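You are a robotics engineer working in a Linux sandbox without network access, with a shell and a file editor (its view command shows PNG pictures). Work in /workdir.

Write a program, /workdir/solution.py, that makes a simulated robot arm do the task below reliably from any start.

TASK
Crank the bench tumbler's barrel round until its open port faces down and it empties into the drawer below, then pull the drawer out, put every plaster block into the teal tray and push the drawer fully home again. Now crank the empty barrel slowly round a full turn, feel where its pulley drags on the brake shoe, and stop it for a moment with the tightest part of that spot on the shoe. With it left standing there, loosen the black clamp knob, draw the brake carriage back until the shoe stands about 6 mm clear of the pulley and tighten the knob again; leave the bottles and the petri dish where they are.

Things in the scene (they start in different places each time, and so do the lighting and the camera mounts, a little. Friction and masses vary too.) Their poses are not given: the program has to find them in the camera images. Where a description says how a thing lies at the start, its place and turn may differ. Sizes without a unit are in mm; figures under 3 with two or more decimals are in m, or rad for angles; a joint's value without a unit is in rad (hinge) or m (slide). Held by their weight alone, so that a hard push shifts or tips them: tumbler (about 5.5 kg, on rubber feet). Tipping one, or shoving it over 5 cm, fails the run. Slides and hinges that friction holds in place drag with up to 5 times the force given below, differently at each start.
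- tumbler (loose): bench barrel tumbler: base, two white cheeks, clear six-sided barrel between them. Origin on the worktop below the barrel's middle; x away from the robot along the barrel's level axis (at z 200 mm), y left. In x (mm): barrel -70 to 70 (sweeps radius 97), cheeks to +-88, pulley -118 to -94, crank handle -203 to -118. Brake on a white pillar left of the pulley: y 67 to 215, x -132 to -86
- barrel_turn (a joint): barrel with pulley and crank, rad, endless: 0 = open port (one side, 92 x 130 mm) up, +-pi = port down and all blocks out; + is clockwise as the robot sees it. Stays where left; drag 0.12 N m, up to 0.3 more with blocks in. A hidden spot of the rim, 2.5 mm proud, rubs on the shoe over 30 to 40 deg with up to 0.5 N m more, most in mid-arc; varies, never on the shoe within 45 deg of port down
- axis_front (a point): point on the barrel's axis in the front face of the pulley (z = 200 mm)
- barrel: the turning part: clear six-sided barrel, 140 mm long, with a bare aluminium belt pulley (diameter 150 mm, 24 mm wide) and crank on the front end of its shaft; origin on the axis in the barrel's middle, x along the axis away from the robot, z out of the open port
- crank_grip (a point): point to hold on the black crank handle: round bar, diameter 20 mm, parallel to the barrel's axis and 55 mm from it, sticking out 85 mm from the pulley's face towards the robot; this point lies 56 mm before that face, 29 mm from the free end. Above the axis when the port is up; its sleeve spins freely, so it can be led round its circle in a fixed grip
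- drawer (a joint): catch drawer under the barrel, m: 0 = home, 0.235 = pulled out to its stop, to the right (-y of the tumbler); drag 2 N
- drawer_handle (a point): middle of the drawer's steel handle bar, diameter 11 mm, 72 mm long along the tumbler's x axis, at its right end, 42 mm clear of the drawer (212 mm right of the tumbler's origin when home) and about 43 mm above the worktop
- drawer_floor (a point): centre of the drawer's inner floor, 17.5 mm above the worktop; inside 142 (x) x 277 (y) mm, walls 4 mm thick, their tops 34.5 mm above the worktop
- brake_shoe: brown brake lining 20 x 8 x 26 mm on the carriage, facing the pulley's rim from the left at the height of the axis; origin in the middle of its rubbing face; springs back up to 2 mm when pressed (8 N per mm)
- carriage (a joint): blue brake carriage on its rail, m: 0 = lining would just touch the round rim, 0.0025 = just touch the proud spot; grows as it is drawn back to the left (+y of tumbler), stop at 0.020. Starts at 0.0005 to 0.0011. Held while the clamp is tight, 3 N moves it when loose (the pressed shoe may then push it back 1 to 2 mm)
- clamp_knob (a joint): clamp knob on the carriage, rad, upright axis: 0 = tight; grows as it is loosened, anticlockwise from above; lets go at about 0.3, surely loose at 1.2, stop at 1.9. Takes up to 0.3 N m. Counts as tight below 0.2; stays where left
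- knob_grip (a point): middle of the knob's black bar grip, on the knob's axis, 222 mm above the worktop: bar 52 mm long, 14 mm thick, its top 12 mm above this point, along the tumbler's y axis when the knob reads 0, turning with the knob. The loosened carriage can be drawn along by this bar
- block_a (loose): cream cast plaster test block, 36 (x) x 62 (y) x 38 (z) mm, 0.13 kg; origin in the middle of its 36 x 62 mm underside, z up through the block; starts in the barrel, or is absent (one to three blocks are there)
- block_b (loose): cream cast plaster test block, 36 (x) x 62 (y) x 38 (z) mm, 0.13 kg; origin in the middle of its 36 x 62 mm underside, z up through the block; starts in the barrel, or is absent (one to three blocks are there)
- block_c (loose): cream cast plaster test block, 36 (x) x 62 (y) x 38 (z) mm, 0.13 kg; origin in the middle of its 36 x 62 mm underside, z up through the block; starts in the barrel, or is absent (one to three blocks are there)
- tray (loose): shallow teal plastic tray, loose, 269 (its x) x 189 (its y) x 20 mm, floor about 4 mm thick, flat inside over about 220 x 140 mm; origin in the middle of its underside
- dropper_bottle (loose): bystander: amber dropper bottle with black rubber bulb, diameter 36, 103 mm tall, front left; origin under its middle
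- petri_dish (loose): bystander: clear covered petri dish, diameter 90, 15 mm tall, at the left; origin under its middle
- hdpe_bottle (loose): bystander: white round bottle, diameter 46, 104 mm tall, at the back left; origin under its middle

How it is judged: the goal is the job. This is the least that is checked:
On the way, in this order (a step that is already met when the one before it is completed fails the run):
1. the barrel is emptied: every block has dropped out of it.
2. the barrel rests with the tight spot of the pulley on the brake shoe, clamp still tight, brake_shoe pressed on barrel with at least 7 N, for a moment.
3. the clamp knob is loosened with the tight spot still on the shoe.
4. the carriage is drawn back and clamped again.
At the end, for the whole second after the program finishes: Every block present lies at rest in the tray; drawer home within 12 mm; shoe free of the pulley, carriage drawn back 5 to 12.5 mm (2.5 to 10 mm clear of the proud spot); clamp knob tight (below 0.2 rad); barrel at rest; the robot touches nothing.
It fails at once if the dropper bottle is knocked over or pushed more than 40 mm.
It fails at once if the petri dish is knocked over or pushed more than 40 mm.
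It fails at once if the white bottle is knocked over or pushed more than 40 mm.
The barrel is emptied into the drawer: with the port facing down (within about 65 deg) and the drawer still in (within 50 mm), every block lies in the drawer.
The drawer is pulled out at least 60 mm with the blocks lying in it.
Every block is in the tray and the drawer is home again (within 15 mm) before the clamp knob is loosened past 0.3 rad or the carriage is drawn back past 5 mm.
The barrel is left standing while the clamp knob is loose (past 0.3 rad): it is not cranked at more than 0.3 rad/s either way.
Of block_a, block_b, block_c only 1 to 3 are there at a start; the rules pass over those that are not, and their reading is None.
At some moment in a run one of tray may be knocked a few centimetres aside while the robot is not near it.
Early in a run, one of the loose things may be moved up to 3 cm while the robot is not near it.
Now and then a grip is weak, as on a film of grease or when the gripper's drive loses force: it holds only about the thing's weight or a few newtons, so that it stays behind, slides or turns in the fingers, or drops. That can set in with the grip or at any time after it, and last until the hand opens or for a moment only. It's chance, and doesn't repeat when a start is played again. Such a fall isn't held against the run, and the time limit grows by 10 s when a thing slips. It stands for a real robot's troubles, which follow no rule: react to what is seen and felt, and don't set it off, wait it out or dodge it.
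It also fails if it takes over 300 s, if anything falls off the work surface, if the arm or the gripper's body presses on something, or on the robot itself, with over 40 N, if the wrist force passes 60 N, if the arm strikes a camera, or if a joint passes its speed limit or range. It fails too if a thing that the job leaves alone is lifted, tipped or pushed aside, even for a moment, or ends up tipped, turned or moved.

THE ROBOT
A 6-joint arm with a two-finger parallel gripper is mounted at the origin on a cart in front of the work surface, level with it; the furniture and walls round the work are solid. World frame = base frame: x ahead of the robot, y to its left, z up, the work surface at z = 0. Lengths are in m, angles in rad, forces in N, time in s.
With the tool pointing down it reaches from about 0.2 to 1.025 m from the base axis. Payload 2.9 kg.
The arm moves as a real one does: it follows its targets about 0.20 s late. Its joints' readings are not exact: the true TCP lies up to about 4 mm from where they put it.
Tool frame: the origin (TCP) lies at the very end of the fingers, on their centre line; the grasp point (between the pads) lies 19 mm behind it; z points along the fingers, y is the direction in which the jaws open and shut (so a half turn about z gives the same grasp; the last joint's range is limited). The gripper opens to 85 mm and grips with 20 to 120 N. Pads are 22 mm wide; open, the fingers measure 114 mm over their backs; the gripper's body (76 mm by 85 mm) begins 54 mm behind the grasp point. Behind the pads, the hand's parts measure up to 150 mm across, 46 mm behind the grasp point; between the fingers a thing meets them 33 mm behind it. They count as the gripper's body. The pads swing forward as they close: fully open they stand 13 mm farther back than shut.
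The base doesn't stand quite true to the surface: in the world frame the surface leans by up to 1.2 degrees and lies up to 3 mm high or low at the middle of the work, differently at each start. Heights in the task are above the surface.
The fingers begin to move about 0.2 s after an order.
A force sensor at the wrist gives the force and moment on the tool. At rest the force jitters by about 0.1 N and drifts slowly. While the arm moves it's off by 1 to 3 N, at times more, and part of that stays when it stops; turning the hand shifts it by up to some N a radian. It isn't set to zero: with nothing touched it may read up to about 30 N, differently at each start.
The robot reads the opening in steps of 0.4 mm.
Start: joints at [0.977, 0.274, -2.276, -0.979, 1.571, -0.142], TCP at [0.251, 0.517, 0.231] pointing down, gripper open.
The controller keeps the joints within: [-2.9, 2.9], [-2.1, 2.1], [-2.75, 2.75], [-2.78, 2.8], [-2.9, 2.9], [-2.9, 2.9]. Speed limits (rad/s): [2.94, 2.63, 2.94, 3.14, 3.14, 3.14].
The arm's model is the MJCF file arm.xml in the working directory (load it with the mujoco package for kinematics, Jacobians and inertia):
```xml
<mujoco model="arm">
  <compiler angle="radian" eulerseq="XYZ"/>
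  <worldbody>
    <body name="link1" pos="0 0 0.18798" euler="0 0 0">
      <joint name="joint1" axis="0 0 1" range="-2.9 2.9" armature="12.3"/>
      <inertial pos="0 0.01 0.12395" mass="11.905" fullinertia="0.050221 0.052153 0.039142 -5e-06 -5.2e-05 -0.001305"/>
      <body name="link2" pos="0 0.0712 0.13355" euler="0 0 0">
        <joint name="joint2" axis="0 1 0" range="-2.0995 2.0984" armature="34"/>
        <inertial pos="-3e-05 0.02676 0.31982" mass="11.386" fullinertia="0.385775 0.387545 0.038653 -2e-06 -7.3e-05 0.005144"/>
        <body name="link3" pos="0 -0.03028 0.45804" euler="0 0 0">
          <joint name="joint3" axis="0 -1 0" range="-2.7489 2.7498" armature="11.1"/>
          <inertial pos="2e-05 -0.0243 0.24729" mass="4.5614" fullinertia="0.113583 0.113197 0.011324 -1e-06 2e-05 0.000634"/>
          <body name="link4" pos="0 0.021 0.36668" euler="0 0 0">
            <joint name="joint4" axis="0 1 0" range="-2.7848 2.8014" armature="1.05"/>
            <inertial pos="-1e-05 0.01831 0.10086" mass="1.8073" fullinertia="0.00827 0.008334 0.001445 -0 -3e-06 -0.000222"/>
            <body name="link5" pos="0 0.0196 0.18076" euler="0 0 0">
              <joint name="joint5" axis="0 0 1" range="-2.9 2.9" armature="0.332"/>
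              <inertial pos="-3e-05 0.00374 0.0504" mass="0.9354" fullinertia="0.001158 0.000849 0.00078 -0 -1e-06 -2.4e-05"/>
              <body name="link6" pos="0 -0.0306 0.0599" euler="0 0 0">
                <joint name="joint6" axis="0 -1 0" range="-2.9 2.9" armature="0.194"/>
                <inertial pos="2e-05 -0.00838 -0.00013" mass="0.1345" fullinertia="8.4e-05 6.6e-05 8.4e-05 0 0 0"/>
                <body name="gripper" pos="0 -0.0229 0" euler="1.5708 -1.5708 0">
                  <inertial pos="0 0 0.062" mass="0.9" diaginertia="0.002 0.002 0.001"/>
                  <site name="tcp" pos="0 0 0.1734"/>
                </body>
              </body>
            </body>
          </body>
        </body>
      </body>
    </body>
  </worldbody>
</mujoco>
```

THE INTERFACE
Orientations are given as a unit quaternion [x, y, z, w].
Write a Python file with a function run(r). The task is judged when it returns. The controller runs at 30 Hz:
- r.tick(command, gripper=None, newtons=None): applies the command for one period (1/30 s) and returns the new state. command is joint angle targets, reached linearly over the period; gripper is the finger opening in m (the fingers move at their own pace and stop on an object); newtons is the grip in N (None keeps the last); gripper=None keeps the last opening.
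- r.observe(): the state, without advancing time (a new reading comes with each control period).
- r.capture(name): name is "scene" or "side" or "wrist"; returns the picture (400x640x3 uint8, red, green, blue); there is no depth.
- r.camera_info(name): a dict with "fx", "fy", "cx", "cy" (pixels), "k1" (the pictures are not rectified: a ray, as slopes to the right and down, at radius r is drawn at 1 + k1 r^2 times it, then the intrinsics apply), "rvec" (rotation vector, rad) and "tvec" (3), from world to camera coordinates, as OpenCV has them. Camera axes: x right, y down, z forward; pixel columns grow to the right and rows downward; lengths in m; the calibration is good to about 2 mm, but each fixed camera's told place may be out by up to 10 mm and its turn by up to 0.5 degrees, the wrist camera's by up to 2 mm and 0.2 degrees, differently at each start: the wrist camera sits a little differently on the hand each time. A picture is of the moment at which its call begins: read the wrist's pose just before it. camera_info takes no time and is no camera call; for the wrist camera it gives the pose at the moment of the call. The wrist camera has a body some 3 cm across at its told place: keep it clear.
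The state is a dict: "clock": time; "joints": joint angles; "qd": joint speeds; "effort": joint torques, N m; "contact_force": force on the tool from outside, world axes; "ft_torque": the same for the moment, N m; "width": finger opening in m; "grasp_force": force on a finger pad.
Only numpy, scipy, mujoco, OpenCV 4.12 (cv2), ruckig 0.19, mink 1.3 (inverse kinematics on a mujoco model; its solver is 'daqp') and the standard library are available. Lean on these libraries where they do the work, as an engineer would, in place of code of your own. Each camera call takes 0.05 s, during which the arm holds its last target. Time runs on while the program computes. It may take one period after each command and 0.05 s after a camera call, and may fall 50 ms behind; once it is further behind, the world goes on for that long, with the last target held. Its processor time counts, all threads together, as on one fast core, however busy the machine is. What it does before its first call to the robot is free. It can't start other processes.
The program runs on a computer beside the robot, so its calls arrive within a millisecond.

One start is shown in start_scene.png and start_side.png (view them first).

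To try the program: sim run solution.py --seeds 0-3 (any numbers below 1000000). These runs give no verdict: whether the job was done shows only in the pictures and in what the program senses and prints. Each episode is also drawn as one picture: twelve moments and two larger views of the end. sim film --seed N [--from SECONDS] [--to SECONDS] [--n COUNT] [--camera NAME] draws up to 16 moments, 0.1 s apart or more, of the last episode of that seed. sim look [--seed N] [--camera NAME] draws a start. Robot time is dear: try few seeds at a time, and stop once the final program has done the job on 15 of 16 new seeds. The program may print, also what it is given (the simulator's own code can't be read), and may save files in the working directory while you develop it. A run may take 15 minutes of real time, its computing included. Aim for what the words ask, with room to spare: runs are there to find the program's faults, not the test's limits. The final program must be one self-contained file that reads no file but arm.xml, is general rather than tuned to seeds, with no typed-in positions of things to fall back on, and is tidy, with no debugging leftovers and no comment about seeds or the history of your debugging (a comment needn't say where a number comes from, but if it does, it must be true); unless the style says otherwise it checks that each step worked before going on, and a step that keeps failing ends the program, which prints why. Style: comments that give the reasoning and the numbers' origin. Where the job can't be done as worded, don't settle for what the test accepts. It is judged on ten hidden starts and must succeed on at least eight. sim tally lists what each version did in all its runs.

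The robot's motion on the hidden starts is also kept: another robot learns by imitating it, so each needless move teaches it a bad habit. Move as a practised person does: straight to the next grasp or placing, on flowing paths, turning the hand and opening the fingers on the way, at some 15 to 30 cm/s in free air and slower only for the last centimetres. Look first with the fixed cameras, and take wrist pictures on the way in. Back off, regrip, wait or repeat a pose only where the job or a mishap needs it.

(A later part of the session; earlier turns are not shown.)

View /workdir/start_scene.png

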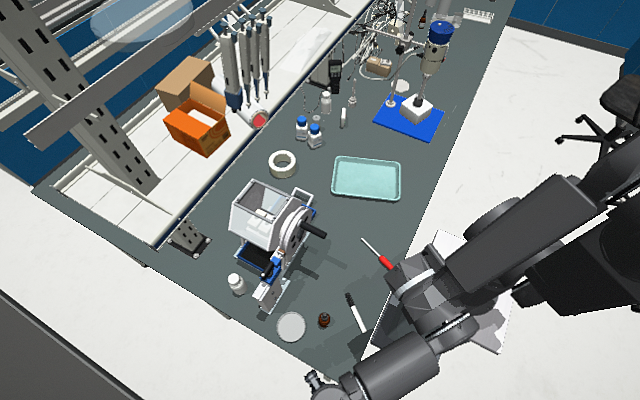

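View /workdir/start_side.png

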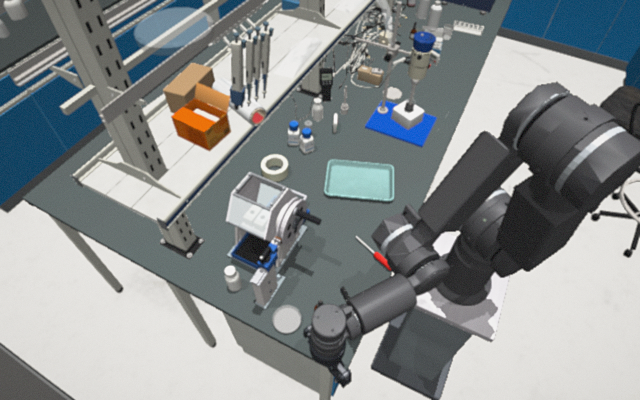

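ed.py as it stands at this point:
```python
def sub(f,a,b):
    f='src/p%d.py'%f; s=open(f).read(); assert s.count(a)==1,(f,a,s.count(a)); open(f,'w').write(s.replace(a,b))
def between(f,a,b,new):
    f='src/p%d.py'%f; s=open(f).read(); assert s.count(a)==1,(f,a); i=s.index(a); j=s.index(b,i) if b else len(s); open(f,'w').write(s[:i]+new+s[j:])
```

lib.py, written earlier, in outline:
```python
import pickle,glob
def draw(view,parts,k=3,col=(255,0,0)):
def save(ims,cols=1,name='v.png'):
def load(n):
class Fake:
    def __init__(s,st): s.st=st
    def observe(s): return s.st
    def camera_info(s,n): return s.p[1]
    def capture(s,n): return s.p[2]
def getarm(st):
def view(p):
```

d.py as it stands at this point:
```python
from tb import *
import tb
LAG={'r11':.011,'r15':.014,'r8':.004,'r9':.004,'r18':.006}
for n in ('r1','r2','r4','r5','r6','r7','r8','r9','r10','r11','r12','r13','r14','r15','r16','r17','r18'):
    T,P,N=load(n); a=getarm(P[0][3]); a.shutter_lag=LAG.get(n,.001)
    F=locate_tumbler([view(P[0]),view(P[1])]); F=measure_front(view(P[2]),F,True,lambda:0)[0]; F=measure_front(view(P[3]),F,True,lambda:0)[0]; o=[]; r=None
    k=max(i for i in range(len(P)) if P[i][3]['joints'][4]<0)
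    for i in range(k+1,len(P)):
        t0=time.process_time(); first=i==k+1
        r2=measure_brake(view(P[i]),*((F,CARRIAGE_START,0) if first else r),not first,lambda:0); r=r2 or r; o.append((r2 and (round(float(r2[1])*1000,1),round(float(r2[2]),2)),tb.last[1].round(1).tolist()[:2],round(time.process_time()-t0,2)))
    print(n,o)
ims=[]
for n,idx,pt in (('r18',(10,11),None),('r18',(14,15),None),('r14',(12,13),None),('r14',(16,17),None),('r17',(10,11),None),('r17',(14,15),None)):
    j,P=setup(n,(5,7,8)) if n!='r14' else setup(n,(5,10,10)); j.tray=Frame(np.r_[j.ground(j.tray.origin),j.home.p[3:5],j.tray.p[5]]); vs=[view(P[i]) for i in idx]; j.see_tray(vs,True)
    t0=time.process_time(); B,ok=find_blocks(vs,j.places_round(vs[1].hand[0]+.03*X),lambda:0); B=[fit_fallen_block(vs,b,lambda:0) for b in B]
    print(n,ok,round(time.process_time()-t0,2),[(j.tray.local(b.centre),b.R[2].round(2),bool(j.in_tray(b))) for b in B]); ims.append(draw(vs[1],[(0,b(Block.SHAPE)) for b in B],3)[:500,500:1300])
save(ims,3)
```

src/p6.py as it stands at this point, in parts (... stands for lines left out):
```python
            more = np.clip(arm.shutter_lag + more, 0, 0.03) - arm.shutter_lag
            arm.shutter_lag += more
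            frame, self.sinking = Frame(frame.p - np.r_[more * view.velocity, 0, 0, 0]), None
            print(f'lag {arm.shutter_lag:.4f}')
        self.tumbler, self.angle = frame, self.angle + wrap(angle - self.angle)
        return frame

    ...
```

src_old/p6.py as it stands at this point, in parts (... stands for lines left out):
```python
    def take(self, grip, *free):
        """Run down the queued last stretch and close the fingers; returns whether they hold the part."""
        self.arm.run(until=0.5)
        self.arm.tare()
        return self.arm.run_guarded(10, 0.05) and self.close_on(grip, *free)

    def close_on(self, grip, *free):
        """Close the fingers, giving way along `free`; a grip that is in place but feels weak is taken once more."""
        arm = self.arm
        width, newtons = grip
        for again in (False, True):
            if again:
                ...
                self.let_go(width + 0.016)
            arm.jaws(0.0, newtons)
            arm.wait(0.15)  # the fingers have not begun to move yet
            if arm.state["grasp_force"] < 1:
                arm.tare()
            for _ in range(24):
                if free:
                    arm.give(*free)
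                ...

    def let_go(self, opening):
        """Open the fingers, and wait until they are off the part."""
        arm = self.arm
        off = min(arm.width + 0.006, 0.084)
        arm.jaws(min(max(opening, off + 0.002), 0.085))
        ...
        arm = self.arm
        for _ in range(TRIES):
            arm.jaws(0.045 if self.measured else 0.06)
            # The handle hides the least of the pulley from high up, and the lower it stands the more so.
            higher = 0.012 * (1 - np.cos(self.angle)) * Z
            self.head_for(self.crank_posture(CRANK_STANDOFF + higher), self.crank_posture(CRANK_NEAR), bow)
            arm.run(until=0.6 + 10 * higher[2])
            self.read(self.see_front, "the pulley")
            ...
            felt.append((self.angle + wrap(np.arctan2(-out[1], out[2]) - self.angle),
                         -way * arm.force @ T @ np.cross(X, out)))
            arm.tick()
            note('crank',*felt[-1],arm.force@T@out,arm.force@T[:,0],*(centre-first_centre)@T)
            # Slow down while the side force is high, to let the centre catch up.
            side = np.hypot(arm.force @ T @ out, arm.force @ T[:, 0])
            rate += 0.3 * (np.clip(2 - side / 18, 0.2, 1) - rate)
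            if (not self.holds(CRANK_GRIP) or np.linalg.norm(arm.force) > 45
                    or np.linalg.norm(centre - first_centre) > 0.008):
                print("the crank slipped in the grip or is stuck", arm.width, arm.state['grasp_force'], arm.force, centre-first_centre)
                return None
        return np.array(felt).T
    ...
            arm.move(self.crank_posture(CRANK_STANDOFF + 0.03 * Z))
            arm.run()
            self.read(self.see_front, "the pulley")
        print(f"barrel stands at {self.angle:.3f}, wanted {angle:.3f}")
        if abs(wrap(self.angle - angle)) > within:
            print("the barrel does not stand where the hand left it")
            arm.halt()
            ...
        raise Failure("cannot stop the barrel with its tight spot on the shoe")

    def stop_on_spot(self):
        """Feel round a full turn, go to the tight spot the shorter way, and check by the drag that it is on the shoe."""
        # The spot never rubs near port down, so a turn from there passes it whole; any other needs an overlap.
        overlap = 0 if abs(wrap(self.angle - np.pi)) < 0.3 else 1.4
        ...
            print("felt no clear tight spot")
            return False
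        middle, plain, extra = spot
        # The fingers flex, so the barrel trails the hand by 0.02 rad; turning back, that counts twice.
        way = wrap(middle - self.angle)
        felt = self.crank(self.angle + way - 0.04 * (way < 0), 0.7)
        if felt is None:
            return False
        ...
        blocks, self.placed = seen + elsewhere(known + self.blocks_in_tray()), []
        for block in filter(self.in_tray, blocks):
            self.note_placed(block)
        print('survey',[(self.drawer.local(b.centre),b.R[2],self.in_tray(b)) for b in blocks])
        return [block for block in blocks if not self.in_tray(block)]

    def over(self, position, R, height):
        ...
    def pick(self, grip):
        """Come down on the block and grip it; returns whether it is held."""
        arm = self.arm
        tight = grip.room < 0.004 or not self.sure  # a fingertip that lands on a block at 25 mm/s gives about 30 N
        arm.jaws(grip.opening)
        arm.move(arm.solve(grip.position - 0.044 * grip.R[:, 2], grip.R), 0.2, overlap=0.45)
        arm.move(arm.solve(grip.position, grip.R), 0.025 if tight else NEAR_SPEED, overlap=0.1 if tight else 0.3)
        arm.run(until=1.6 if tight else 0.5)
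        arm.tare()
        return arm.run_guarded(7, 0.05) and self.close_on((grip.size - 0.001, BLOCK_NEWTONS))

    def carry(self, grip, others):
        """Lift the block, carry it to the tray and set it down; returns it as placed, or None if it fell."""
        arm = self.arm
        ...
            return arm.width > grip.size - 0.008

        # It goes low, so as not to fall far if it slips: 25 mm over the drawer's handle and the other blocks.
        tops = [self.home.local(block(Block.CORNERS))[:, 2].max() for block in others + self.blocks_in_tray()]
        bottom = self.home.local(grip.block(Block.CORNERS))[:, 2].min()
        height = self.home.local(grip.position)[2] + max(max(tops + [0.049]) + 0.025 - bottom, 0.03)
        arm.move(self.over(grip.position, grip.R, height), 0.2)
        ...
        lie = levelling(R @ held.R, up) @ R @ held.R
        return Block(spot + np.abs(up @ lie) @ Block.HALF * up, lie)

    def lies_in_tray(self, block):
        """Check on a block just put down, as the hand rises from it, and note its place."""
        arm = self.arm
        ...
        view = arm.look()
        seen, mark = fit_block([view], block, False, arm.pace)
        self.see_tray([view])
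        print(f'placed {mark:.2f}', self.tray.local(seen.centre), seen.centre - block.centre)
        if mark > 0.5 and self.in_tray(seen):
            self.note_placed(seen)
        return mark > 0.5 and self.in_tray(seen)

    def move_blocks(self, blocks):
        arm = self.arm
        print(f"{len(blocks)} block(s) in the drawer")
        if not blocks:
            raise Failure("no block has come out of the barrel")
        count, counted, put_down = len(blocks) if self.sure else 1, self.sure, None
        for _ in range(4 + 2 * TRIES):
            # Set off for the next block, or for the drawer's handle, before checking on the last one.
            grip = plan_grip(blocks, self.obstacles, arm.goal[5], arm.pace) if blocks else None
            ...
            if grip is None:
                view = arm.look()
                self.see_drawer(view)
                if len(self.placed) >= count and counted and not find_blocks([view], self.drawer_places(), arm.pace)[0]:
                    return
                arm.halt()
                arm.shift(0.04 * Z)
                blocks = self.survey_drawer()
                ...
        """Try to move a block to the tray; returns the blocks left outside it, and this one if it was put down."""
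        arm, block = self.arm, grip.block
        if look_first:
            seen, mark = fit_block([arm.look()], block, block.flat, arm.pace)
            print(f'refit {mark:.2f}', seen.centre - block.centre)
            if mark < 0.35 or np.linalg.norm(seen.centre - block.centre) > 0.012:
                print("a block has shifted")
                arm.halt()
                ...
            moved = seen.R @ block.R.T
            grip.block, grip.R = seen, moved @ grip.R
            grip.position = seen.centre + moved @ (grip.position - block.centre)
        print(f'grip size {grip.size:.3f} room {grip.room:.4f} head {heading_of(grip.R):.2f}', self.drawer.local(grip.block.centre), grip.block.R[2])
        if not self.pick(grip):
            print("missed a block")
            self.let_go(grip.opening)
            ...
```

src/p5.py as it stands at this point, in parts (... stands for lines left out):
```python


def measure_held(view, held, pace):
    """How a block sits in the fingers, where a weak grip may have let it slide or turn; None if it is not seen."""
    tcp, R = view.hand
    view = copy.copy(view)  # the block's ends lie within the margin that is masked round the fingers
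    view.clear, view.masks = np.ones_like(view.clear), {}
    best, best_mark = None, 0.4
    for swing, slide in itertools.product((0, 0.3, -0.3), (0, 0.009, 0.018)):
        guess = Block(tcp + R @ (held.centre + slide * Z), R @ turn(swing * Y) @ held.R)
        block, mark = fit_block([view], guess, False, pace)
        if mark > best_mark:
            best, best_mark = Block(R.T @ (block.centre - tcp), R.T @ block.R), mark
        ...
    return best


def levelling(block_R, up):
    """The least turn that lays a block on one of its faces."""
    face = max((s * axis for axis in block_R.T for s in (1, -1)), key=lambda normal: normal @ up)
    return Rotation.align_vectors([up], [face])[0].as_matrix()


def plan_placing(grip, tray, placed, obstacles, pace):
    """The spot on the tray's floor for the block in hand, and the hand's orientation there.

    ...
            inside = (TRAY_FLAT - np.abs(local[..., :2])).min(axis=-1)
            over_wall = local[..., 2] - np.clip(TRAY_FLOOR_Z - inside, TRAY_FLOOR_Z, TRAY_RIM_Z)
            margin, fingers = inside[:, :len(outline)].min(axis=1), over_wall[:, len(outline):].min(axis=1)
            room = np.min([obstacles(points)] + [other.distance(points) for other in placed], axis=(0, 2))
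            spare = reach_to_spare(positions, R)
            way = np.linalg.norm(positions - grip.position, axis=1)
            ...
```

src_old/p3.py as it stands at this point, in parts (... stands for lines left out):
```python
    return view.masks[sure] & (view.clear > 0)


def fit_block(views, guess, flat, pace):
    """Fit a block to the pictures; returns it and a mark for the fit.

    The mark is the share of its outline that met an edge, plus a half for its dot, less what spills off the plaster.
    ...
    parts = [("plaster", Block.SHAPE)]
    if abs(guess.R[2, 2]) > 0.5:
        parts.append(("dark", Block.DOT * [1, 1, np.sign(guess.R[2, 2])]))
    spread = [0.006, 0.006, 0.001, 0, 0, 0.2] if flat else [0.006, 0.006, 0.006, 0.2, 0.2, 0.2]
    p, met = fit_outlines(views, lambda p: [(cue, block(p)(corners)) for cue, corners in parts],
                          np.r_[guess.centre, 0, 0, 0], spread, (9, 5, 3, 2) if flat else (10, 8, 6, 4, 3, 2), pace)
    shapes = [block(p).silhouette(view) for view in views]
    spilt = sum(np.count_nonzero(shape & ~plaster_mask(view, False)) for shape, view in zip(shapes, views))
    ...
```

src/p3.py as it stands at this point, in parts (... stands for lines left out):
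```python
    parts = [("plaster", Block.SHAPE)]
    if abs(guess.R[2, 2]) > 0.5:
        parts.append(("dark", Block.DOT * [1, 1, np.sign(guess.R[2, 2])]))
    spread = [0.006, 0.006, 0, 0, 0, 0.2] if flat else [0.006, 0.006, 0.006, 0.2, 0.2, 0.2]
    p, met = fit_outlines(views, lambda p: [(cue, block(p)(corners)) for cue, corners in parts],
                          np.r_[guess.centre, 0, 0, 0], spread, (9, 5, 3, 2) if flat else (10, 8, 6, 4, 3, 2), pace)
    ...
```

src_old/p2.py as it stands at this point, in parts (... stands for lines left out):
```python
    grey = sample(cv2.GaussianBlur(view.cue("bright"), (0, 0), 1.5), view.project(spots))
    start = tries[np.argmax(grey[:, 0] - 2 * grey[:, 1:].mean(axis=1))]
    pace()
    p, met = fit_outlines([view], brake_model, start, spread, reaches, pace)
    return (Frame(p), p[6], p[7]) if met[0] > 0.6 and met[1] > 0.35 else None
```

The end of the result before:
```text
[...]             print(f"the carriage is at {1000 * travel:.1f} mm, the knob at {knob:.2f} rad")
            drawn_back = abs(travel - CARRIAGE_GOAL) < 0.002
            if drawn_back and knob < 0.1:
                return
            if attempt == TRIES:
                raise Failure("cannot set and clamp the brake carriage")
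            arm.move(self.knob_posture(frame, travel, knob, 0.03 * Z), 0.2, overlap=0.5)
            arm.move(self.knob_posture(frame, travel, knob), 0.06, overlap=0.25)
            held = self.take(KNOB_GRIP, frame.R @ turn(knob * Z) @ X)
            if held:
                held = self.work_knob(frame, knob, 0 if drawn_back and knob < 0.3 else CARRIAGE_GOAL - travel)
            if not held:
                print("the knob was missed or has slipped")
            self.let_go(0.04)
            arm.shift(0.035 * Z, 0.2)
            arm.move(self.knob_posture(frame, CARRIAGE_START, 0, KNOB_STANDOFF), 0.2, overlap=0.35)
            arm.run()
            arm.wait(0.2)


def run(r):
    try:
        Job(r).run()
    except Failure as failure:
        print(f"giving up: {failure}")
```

```bash
cd /workdir && python3 - <<'E'
from ed import *
sub(6,"            print(f'lag {arm.shutter_lag:.4f}')\n","")
sub(6,"            note('crank',*felt[-1],arm.force@T@out,arm.force@T[:,0],*(centre-first_centre)@T)\n","")
sub(6,""", arm.width, arm.state['grasp_force'], arm.force, centre-first_centre)""",")")
sub(6,'''        print(f"barrel stands at {self.angle:.3f}, wanted {angle:.3f}")
''','')
sub(6,"        print('survey',[(self.drawer.local(b.centre),b.R[2],self.in_tray(b)) for b in blocks])\n","")
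sub(6,'''            if arm.state["grasp_force"] < 1:
                arm.tare()
''','''            arm.tare()
''')
sub(6,'''        # The fingers flex, so the barrel trails the hand by 0.02 rad; turning back, that counts twice.
        way = wrap(middle - self.angle)
        felt = self.crank(self.angle + way - 0.04 * (way < 0), 0.7)''','''        # The fingers flex, so the barrel trails the hand by about 0.03 rad; turning back, that counts twice.
        way = wrap(middle - self.angle)
        felt = self.crank(self.angle + way - 0.06 * (way < 0), 0.7)''')
sub(6,'"""Feel round a full turn, go to the tight spot the shorter way, and check by the drag that it is on the shoe."""','"""Feel round a full turn, go to the tight spot the shorter way, and check by the drag that it is there."""')
sub(6,'''self.head_for(self.crank_posture(CRANK_STANDOFF + higher)''','''self.head_for(self.crank_posture(CRANK_STANDOFF + higher)''')
sub(6,'''            # The handle hides the least of the pulley from high up, and the lower it stands the more so.
''','''            # When the handle stands low, the hand must stand higher for the pulley to show above the fingertips.
''')
between(6,'''        tight = grip.room < 0.004''','''        arm.jaws(grip.opening)
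        arm.move(arm.solve(grip.position - 0.044''','''        # A fingertip that lands on a block at the usual speed gives over 60 N, so in doubt the hand creeps.
        tight = grip.room < 0.004 or not self.sure
''')
between(6,'    def carry(self, grip, others):','    def lies_in_tray(','''    def follow_holding(self, grip, until):
        """Follow the queued legs until only so many seconds are left; returns whether the block is still held."""
        while self.arm.time_left > until and self.arm.width > grip.size - 0.008:
            self.arm.tick()
        return self.arm.width > grip.size - 0.008

    def landing(self, held, spot, R):
        """The hand's position when a block that sits so in the fingers touches down on a spot of the tray's floor."""
        up = self.tray.R[:, 2]
        return spot + np.abs(up @ R @ held.R) @ Block.HALF * up - R @ held.centre

    def carry(self, grip, others):
        """Lift the block, carry it to the tray and set it down; returns it as placed, or None if it fell."""
        arm, others = self.arm, others + self.blocks_in_tray()
        # It goes low, so as not to fall far if it slips: 25 mm over the drawer's handle and the other blocks.
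        tops = [self.home.local(block(Block.CORNERS))[:, 2].max() for block in others]
        bottom = self.home.local(grip.block(Block.CORNERS))[:, 2].min()
        height = self.home.local(grip.position)[2] + max(max(tops + [0.049]) + 0.025 - bottom, 0.03)
        arm.move(self.over(grip.position, grip.R, height), 0.2)
        loose = others[:len(others) - len(self.placed)]
        for _ in range(TRIES):
            spot, R = plan_placing(grip, self.tray, loose + self.blocks_in_tray(), self.fixtures, arm.pace)
            position = self.landing(grip.held, spot, R)
            arm.move(self.over(position, R, height), overlap=0.38)
            arm.move(arm.solve(position + 0.032 * Z, R), 0.12, overlap=0.35)
            if not self.follow_holding(grip, 0.25):
                return None
            # A last look from close by, at the block in the fingers and at the tray.
            view, before = arm.look(), self.tray
            seen = measure_held(view, grip.held, arm.pace)
            if self.see_tray([view], wide=True) is None:
                print("the tray is not where it was")
                arm.move(self.over(position, R, 0.2))
                arm.run()
                self.read(lambda view: self.see_tray([view], wide=True), "the tray")
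                continue
            moved = self.tray(before.local(spot)) - spot
            if np.linalg.norm(moved) < 0.03 and abs(self.tray.p[5] - before.p[5]) < 0.12:
                return self.set_down(grip, seen, spot + moved, R, max(height, 0.11))
            print("the tray has been moved")
            arm.move(self.over(position, R, height), overlap=0.2)
        raise Failure("cannot bring a block over the tray")

    def set_down(self, grip, seen, spot, R, height):
        """Lower the block, as it was seen to sit in the fingers, let go and rise; returns it as placed, or None."""
        arm, held = self.arm, seen or grip.held
        if np.linalg.norm(held(Block.CORNERS) - grip.held(Block.CORNERS), axis=1).max() > 0.007:
            print("the block has shifted in the fingers")
        elif abs(held.centre[1]) < 0.003:  # the jaws centre the block, so what is left is the camera's error
            arm.camera_error += 0.7 * held.centre[1]
        # The floor is hard and its height is known to about 2 mm, so the block is let go that far above it.
        # The last stretch is slow in case it touches; it is longer if the block may have slid unseen.
        position = self.landing(held, spot, R)
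        arm.move(arm.solve(position + (0.006 if seen else 0.022) * Z, R), 0.07, overlap=0.3)
        arm.move(arm.solve(position + 0.002 * Z, R), 0.012, overlap=0.18)
        if not self.follow_holding(grip, arm.time_left - 0.15):
            return None
        arm.tare()
        arm.run_guarded(5, 0)
        if not self.follow_holding(grip, 0):
            return None
        self.let_go(grip.size + 0.014)
        arm.move(self.over(position, R, height))
        up = self.tray.R[:, 2]
        lie = levelling(R @ held.R, up) @ R @ held.R
        return Block(spot + np.abs(up @ lie) @ Block.HALF * up, lie)

''')
sub(6,'''        arm, others = self.arm, others + self.blocks_in_tray()
''','''        arm = self.arm
''')
sub(6,'max() for block in others]\n','max() for block in others + self.blocks_in_tray()]\n')
sub(6,'''        loose = others[:len(others) - len(self.placed)]
''','')
sub(6,'loose + self.blocks_in_tray(), self.fix','others + self.blocks_in_tray(), self.fix')
between(6,"        print(f'placed {mark",'    def move_blocks(','''        if mark < 0.5 or not self.in_tray(seen):
            return False
        self.note_placed(seen)
        return True

''')
sub(6,'''                if len(self.placed) >= count and counted and not find_blocks([view], self.drawer_places(), arm.pace)[0]:
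                    return
''','''                left, _ = find_blocks([view], self.drawer_places(), arm.pace)
                if len(self.placed) >= count and counted and not left:
                    print(f"{len(self.placed)} block(s) in the tray")
                    return
''')
sub(6,'''        count, counted, put_down = len(blocks) if self.sure else 1, self.sure, None
''','''        counted = self.sure  # if the count is in doubt, the whole drawer is looked over once more at the end
        count, put_down = len(blocks) if counted else 1, None
''')
sub(6,'''fit_block([arm.look()], block, block.flat, arm.pace)
            print(f'refit {mark:.2f}', seen.centre - block.centre)
''','''fit_block([arm.look()], block, True, arm.pace)
''')
between(6,"        print(f'grip size","        if not self.pick(grip)","")
sub(5,'''    """How a block sits in the fingers, where a weak grip may have let it slide or turn; None if it is not seen."""
    tcp, R = view.hand
    view = copy.copy(view)  # the block's ends lie within the margin that is masked round the fingers
    view.clear, view.masks = np.ones_like(view.clear), {}
''','''    """How a block sits in the fingers, where a weak grip may have let it slide or turn; None if it is not seen.

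    The block is then masked in the view, as the hand is.
    """
    tcp, R = view.hand
    whole = copy.copy(view)  # the block's ends lie within the margin that is masked round the fingers
    whole.clear, whole.masks = np.ones_like(view.clear), {}
''')
between(5,'''        block, mark = fit_block([view], guess, False, pace)''','def levelling(','''        block, mark = fit_block([whole], guess, False, pace)
        if mark > best_mark and np.linalg.norm(block.centre - tcp - R @ held.centre) < 0.028:
            best, best_mark = block, mark
        if best_mark > 0.9:
            break
    if best is None:
        return None
    view.clear[best.silhouette(view)] = 0
    return Block(R.T @ (best.centre - tcp), R.T @ best.R)


''')
sub(5,'def plan_placing(grip, tray, placed, obstacles, pace)','def plan_placing(grip, tray, others, obstacles, pace)')
sub(5,'for other in placed], axis=(0, 2))','for other in others], axis=(0, 2))')
sub(3,'def fit_block(views, guess, flat, pace):','def fit_block(views, guess, sliding, pace):')
sub(3,'"""Fit a block to the pictures; returns it and a mark for the fit.','"""Fit a block to the pictures, freely or only sliding it about; returns it and a mark for the fit.')
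sub(3,'0, 0, 0, 0.2] if flat else','0, 0, 0, 0.2] if sliding else')
sub(3,'spread, (9, 5, 3, 2) if flat else (10, 8, 6, 4, 3, 2), pace)','spread, reaches, pace)')
sub(3,'''0.2, 0.2, 0.2]
    p, met''','''0.2, 0.2, 0.2]
    reaches = (9, 5, 3, 2) if sliding else (10, 8, 6, 4, 3, 2)
    p, met''')
E
cat src/p*.py > solution.py; awk 'length>120{print FILENAME": "FNR": "length}' src/p*.py; python3 -m pyflakes solution.py 2>&1 | head; wc -l solution.py; grep -n "print(" solution.py | wc -l; cat src/p3.py | sed -n 55,260p
```

```bash
cd /workdir && cat > d.py <<'E'
from lib import *
for n in ('r0','r1','r2','r4','r5','r6','r7','r8','r9','r10','r11','r12','r13','r15'):
    T,P,N=load(n); o=[]; cur=[]
    for q,g,nw,s in T:
        if g==0 and (cur or s['grasp_force']>.8*nw): cur.append(s['grasp_force']); k=nw
        elif cur: o.append('%d:%d-%d'%(k,min(cur[2:] or cur),max(cur[2:] or cur))); cur=[]
    print(n,*o)
E
python3 d.py
```

```text
src/p1.py: 5: 122
src/p2.py: 144: 123
src/p3.py: 178: 122
1767 solution.py
22


def box_distance(points, low, high):
    """Signed distance of points from an upright box."""
    out = np.maximum(np.array(low) - points, points - np.array(high))
    return np.linalg.norm(np.maximum(out, 0), axis=-1) + np.minimum(out.max(axis=-1), 0)


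class Block:
    """A plaster block's centre and orientation."""

    HALF = np.array([0.018, 0.031, 0.019])
    CORNERS = box((-18, 18), (-31, 31), (-19, 19))
    # Its rounded edges make its outline in the pictures that of a box 1 mm smaller, with 2 mm chamfers.
    SHAPE = (CORNERS - np.sign(CORNERS) * (0.0025 - 0.002 * np.eye(3)[:, None])).reshape(-1, 3)
    CORE = box((-14, 0, 14), (-27, -13, 0, 13, 27), (-15, 0, 15))  # no other block can reach in as far as this
    DOT = disc((0, 0, 19), 8, Z)  # the dark dot on each 36 x 62 face

    def __init__(self, centre, R):
        self.centre, self.R = centre, R

    def __call__(self, points):
        return points @ self.R.T + self.centre

    @property
    def flat(self):
        return np.abs(self.R[2]).max() > 0.995

    def distance(self, points):
        return box_distance((points - self.centre) @ self.R, -self.HALF, self.HALF)

    def silhouette(self, view):
        mask = np.zeros(view.clear.shape, np.uint8)
        cv2.fillConvexPoly(mask, cv2.convexHull(view.project(self(self.SHAPE)).round().astype(np.int32)), 1)
        return (mask > 0) & (view.clear > 0)


def plaster_mask(view, sure):
    """The pixels that surely are a block's, or those that may be; its dot is included.

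    Between the two lie both a block's shaded sides and the glare on the drawer's floor.
    """
    if sure not in view.masks:
        mask = (view.cue("plaster") > (115 if sure else 85)) | (view.clear == 0)
        mask = cv2.morphologyEx(mask.astype(np.uint8), cv2.MORPH_OPEN, np.ones((3, 3)))
        contours, family = cv2.findContours(mask, cv2.RETR_CCOMP, cv2.CHAIN_APPROX_SIMPLE)
        for i, contour in enumerate(contours):
            if family[0, i, 3] >= 0 and max(cv2.boundingRect(contour)[2:]) < 55:
                cv2.fillPoly(mask, [contour], 1)
        view.masks[sure] = mask > 0
    return view.masks[sure] & (view.clear > 0)


def fit_block(views, guess, sliding, pace):
    """Fit a block to the pictures, freely or only sliding it about; returns it and a mark for the fit.

    The mark is the share of its outline that met an edge, plus a half for its dot, less what spills off the plaster.
    """
    def block(p):
        return Block(p[:3], turn(p[3:]) @ guess.R)

    parts = [("plaster", Block.SHAPE)]
    if abs(guess.R[2, 2]) > 0.5:
        parts.append(("dark", Block.DOT * [1, 1, np.sign(guess.R[2, 2])]))
    spread = [0.006, 0.006, 0, 0, 0, 0.2] if sliding else [0.006, 0.006, 0.006, 0.2, 0.2, 0.2]
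    reaches = (9, 5, 3, 2) if sliding else (10, 8, 6, 4, 3, 2)
    p, met = fit_outlines(views, lambda p: [(cue, block(p)(corners)) for cue, corners in parts],
                          np.r_[guess.centre, 0, 0, 0], spread, reaches, pace)
    shapes = [block(p).silhouette(view) for view in views]
    spilt = sum(np.count_nonzero(shape & ~plaster_mask(view, False)) for shape, view in zip(shapes, views))
    return block(p), met[0] + 0.5 * met[1:].sum() - 3 * spilt / max(sum(map(np.count_nonzero, shapes)), 1)


def fit_fallen_block(views, block, pace):
    """A block as found, or tipped if that fits clearly better: a fallen one may rest on a rim or a wall."""
    fits = [(block, fit_block(views, block, block.flat, pace)[1] + 0.1)]
    for tip in (0 * X, X, -X, Y, -Y):
        fits.append(fit_block(views, Block(block.centre + 0.008 * Z, turn(0.5 * tip) @ block.R), False, pace))
    return max(fits, key=lambda fit: fit[1])[0]


def loose_plaster(view, blocks):
    """The plaster that these blocks do not explain, less slivers round them and such thin things as the handle."""
    mask = plaster_mask(view, True)
    for block in blocks:
        mask = mask & ~block.silhouette(view)
    return cv2.morphologyEx(mask.astype(np.uint8), cv2.MORPH_OPEN, np.ones((15, 15))).astype(np.float32)


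def block_guesses(views, places, found, flat, pace):
    """The likeliest distinct ways for more blocks to lie over these places (spots on the ground, n x 3)."""
    if flat:  # on each of its three faces
        lies = [(np.eye(3), 0), (turn(np.pi / 2 * Y), 0), (turn(np.pi / 2 * X), 0)]
        yaws = np.radians(np.arange(0, 180, 12))
    else:  # on another block, or with an end or a side propped up
        lies = [(np.eye(3), 0.037), (turn(np.pi / 2 * Y), 0.037)]
        lies += [(turn(a * X), 0) for a in (0.3, 0.7, 1.1)] + [(turn(a * Y), 0) for a in (0.4, 0.8, 1.2)]
        yaws, places = np.radians(np.arange(0, 360, 20)), places[::2]
    stencil = np.array([c for c in itertools.product((-1, 0, 1), repeat=3) if np.count_nonzero(c) > 1])
    stencil = stencil * (Block.HALF - 0.001)  # its corners and the middles of its edges
    stencil = np.vstack([stencil, box((0,), (0,), (19,)), disc((0, 0, 19), 12.5, Z, 6)])  # its dot, and round it
    maps = []
    for view in views:
        loose, hidden = loose_plaster(view, found), view.clear == 0
        outside = cv2.distanceTransform((~plaster_mask(view, False) & ~hidden).astype(np.uint8), cv2.DIST_L2, 3)
        inside = cv2.distanceTransform((plaster_mask(view, True) | hidden).astype(np.uint8), cv2.DIST_L2, 3)
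        # A corner gains by lying on the plaster's border, or on plaster not yet explained, and loses outside it.
        gain = np.exp(-((outside + inside) / 4) ** 2) * view.clear + 0.4 * loose - np.minimum(outside / 5, 3)
        maps.append((loose, gain.astype(np.float32), cv2.GaussianBlur(view.cue("bright"), (0, 0), 2) + 1))
        pace()
    guesses = []
    for tipped, lift in lies:
        centres = places + (np.abs(tipped[2]) @ Block.HALF + lift) * Z
        fresh = sum(sample(m[0], view.project(centres[None]))[0] for view, m in zip(views, maps)) > 0.5
        for block in found:
            fresh &= block.distance(centres) > 0.012
        centres = centres[fresh]
        for yaw in yaws if len(centres) else []:
            R, score = turn(yaw * Z) @ tipped, 0
            for view, (_, gain, grey) in zip(views, maps):
                pixels = view.project(centres[:, None] + stencil @ R.T)
                dot = sample(grey, pixels[:, -7:])
                darker = 1 - dot[:, 0] / np.maximum(np.sort(dot[:, 1:])[:, 1], 1)
                score = score + sample(gain, pixels[:, :-7]).sum(axis=1) + 25 * np.clip(darker, 0, 0.25) * (R[2, 2] > 0.5)
            for _ in range(3):
                best = score.argmax()
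                guesses.append((score[best], Block(centres[best], R)))
                score[np.linalg.norm(centres - centres[best], axis=1) < 0.025] = -np.inf
            pace()
    distinct = []
    for score, block in sorted(guesses, key=lambda guess: -guess[0]):
        if score > 0 and len(distinct) < 10 and all(
                block.distance(other(Block.CORNERS)).max() > 0.008 for other in distinct):
            distinct.append(block)
    return distinct


def find_blocks(views, places, pace):
    """The one to three blocks that together best explain the plaster over these places, and whether they do so fully.

    Blocks that touch share one outline, in which a wrong pose can also find edges; so they are chosen as a set.
    They are tried lying flat first, then leaning or stacked.
    """
    surely, maybe = (np.array([plaster_mask(view, sure)[::3, ::3] for view in views]) for sure in (True, False))
    pool, chosen, best = [], (), 0

    def explained():
        blocks = [pool[i][0] for i in chosen]
        loose = sum(sample(loose_plaster(view, blocks), view.project(places[None] + 0.03 * Z)).sum() for view in views)
        return loose < 3 and all(pool[i][1] > 0.6 for i in chosen)

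    tried = set()
    while not explained():
        sure = tuple(i for i in chosen if pool[i][1] > 0.75)
        flat = (sure, True) not in tried  # with each block that is sure, the search for the others starts afresh
        if (sure, flat) in tried or len(tried) == 6:
            break
        tried.add((sure, flat))
        for guess in block_guesses(views, places, [pool[i][0] for i in sure], flat, pace):
            block, mark = fit_block(views, guess, flat, pace)
            if mark < 0.4:
                continue
            apart = {i for i, (other, *_) in enumerate(pool) if other.distance(block(Block.CORE)).min() > 0
                     and block.distance(other(Block.CORE)).min() > 0}
            pool.append((block, mark, np.array([block.silhouette(view)[::3, ::3] for view in views]), apart))
            pairs = [(i, j) for j in apart for i in apart & pool[j][3]]
            for others in [(), *zip(apart), *pairs]:
                group = (*others, len(pool) - 1)
                union = np.any([pool[i][2] for i in group], axis=0)
                # In units of a block's area in the pictures; a block must earn its place, and a flat one is likelier.
                area = max(np.count_nonzero(pool[0][2]), 1)
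                worth = ((np.count_nonzero(union & surely) - 2 * np.count_nonzero(union & ~maybe)) / area
                         + sum(pool[i][1] - 0.8 - 0.1 * (not pool[i][0].flat) for i in group))
                if worth > best:
                    chosen, best = group, worth
            if explained():
                break
    return [pool[i][0] for i in chosen], explained()
```

```text
r0 50:48-51 30:29-30 22:22-24 22:22-24 30:29-30 50:48-52 90:87-91
r1 45:43-46 30:29-30 22:10-33 30:29-30 45:43-48 90:87-92
r2 45:43-47 30:29-30 22:23-24 30:28-30 45:43-47 90:87-92
r4 45:43-45 30:29-30 22:24-27 30:29-30 45:43-47 90:87-93
r5 45:43-46 30:29-29 22:22-24 22:23-24 22:10-36 30:29-31 45:43-47 90:87-92
r6 45:43-46 30:29-29 22:23-26 22:0-24 22:23-26 30:29-31 45:43-46 90:87-92
r7 45:43-45 30:29-30 22:22-24 22:22-25 30:29-31 45:43-47 90:87-92
r8 45:43-46 30:29-29 22:24-24 22:23-24 30:29-30 45:43-48 90:87-91
r9 45:43-45 30:29-30 22:24-25 30:29-30 45:43-46 90:87-91
r10 45:43-47 30:29-29 22:23-24 22:15-25 22:23-24 30:29-30 45:43-49 90:87-91
r11 45:43-46 30:29-30 22:24-24 22:23-24 22:22-24 30:29-31 45:43-46 90:87-91
r12 45:43-45 30:29-30 22:23-24 22:23-24 22:22-24 30:29-31 45:43-47 90:87-93
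r13 45:43-47 30:29-30 22:23-24 22:23-24 30:29-29 45:43-47 90:87-92
r15 45:43-46 30:29-30 22:22-24 22:22-24 22:23-24 30:29-30 45:43-47 90:87-91
```

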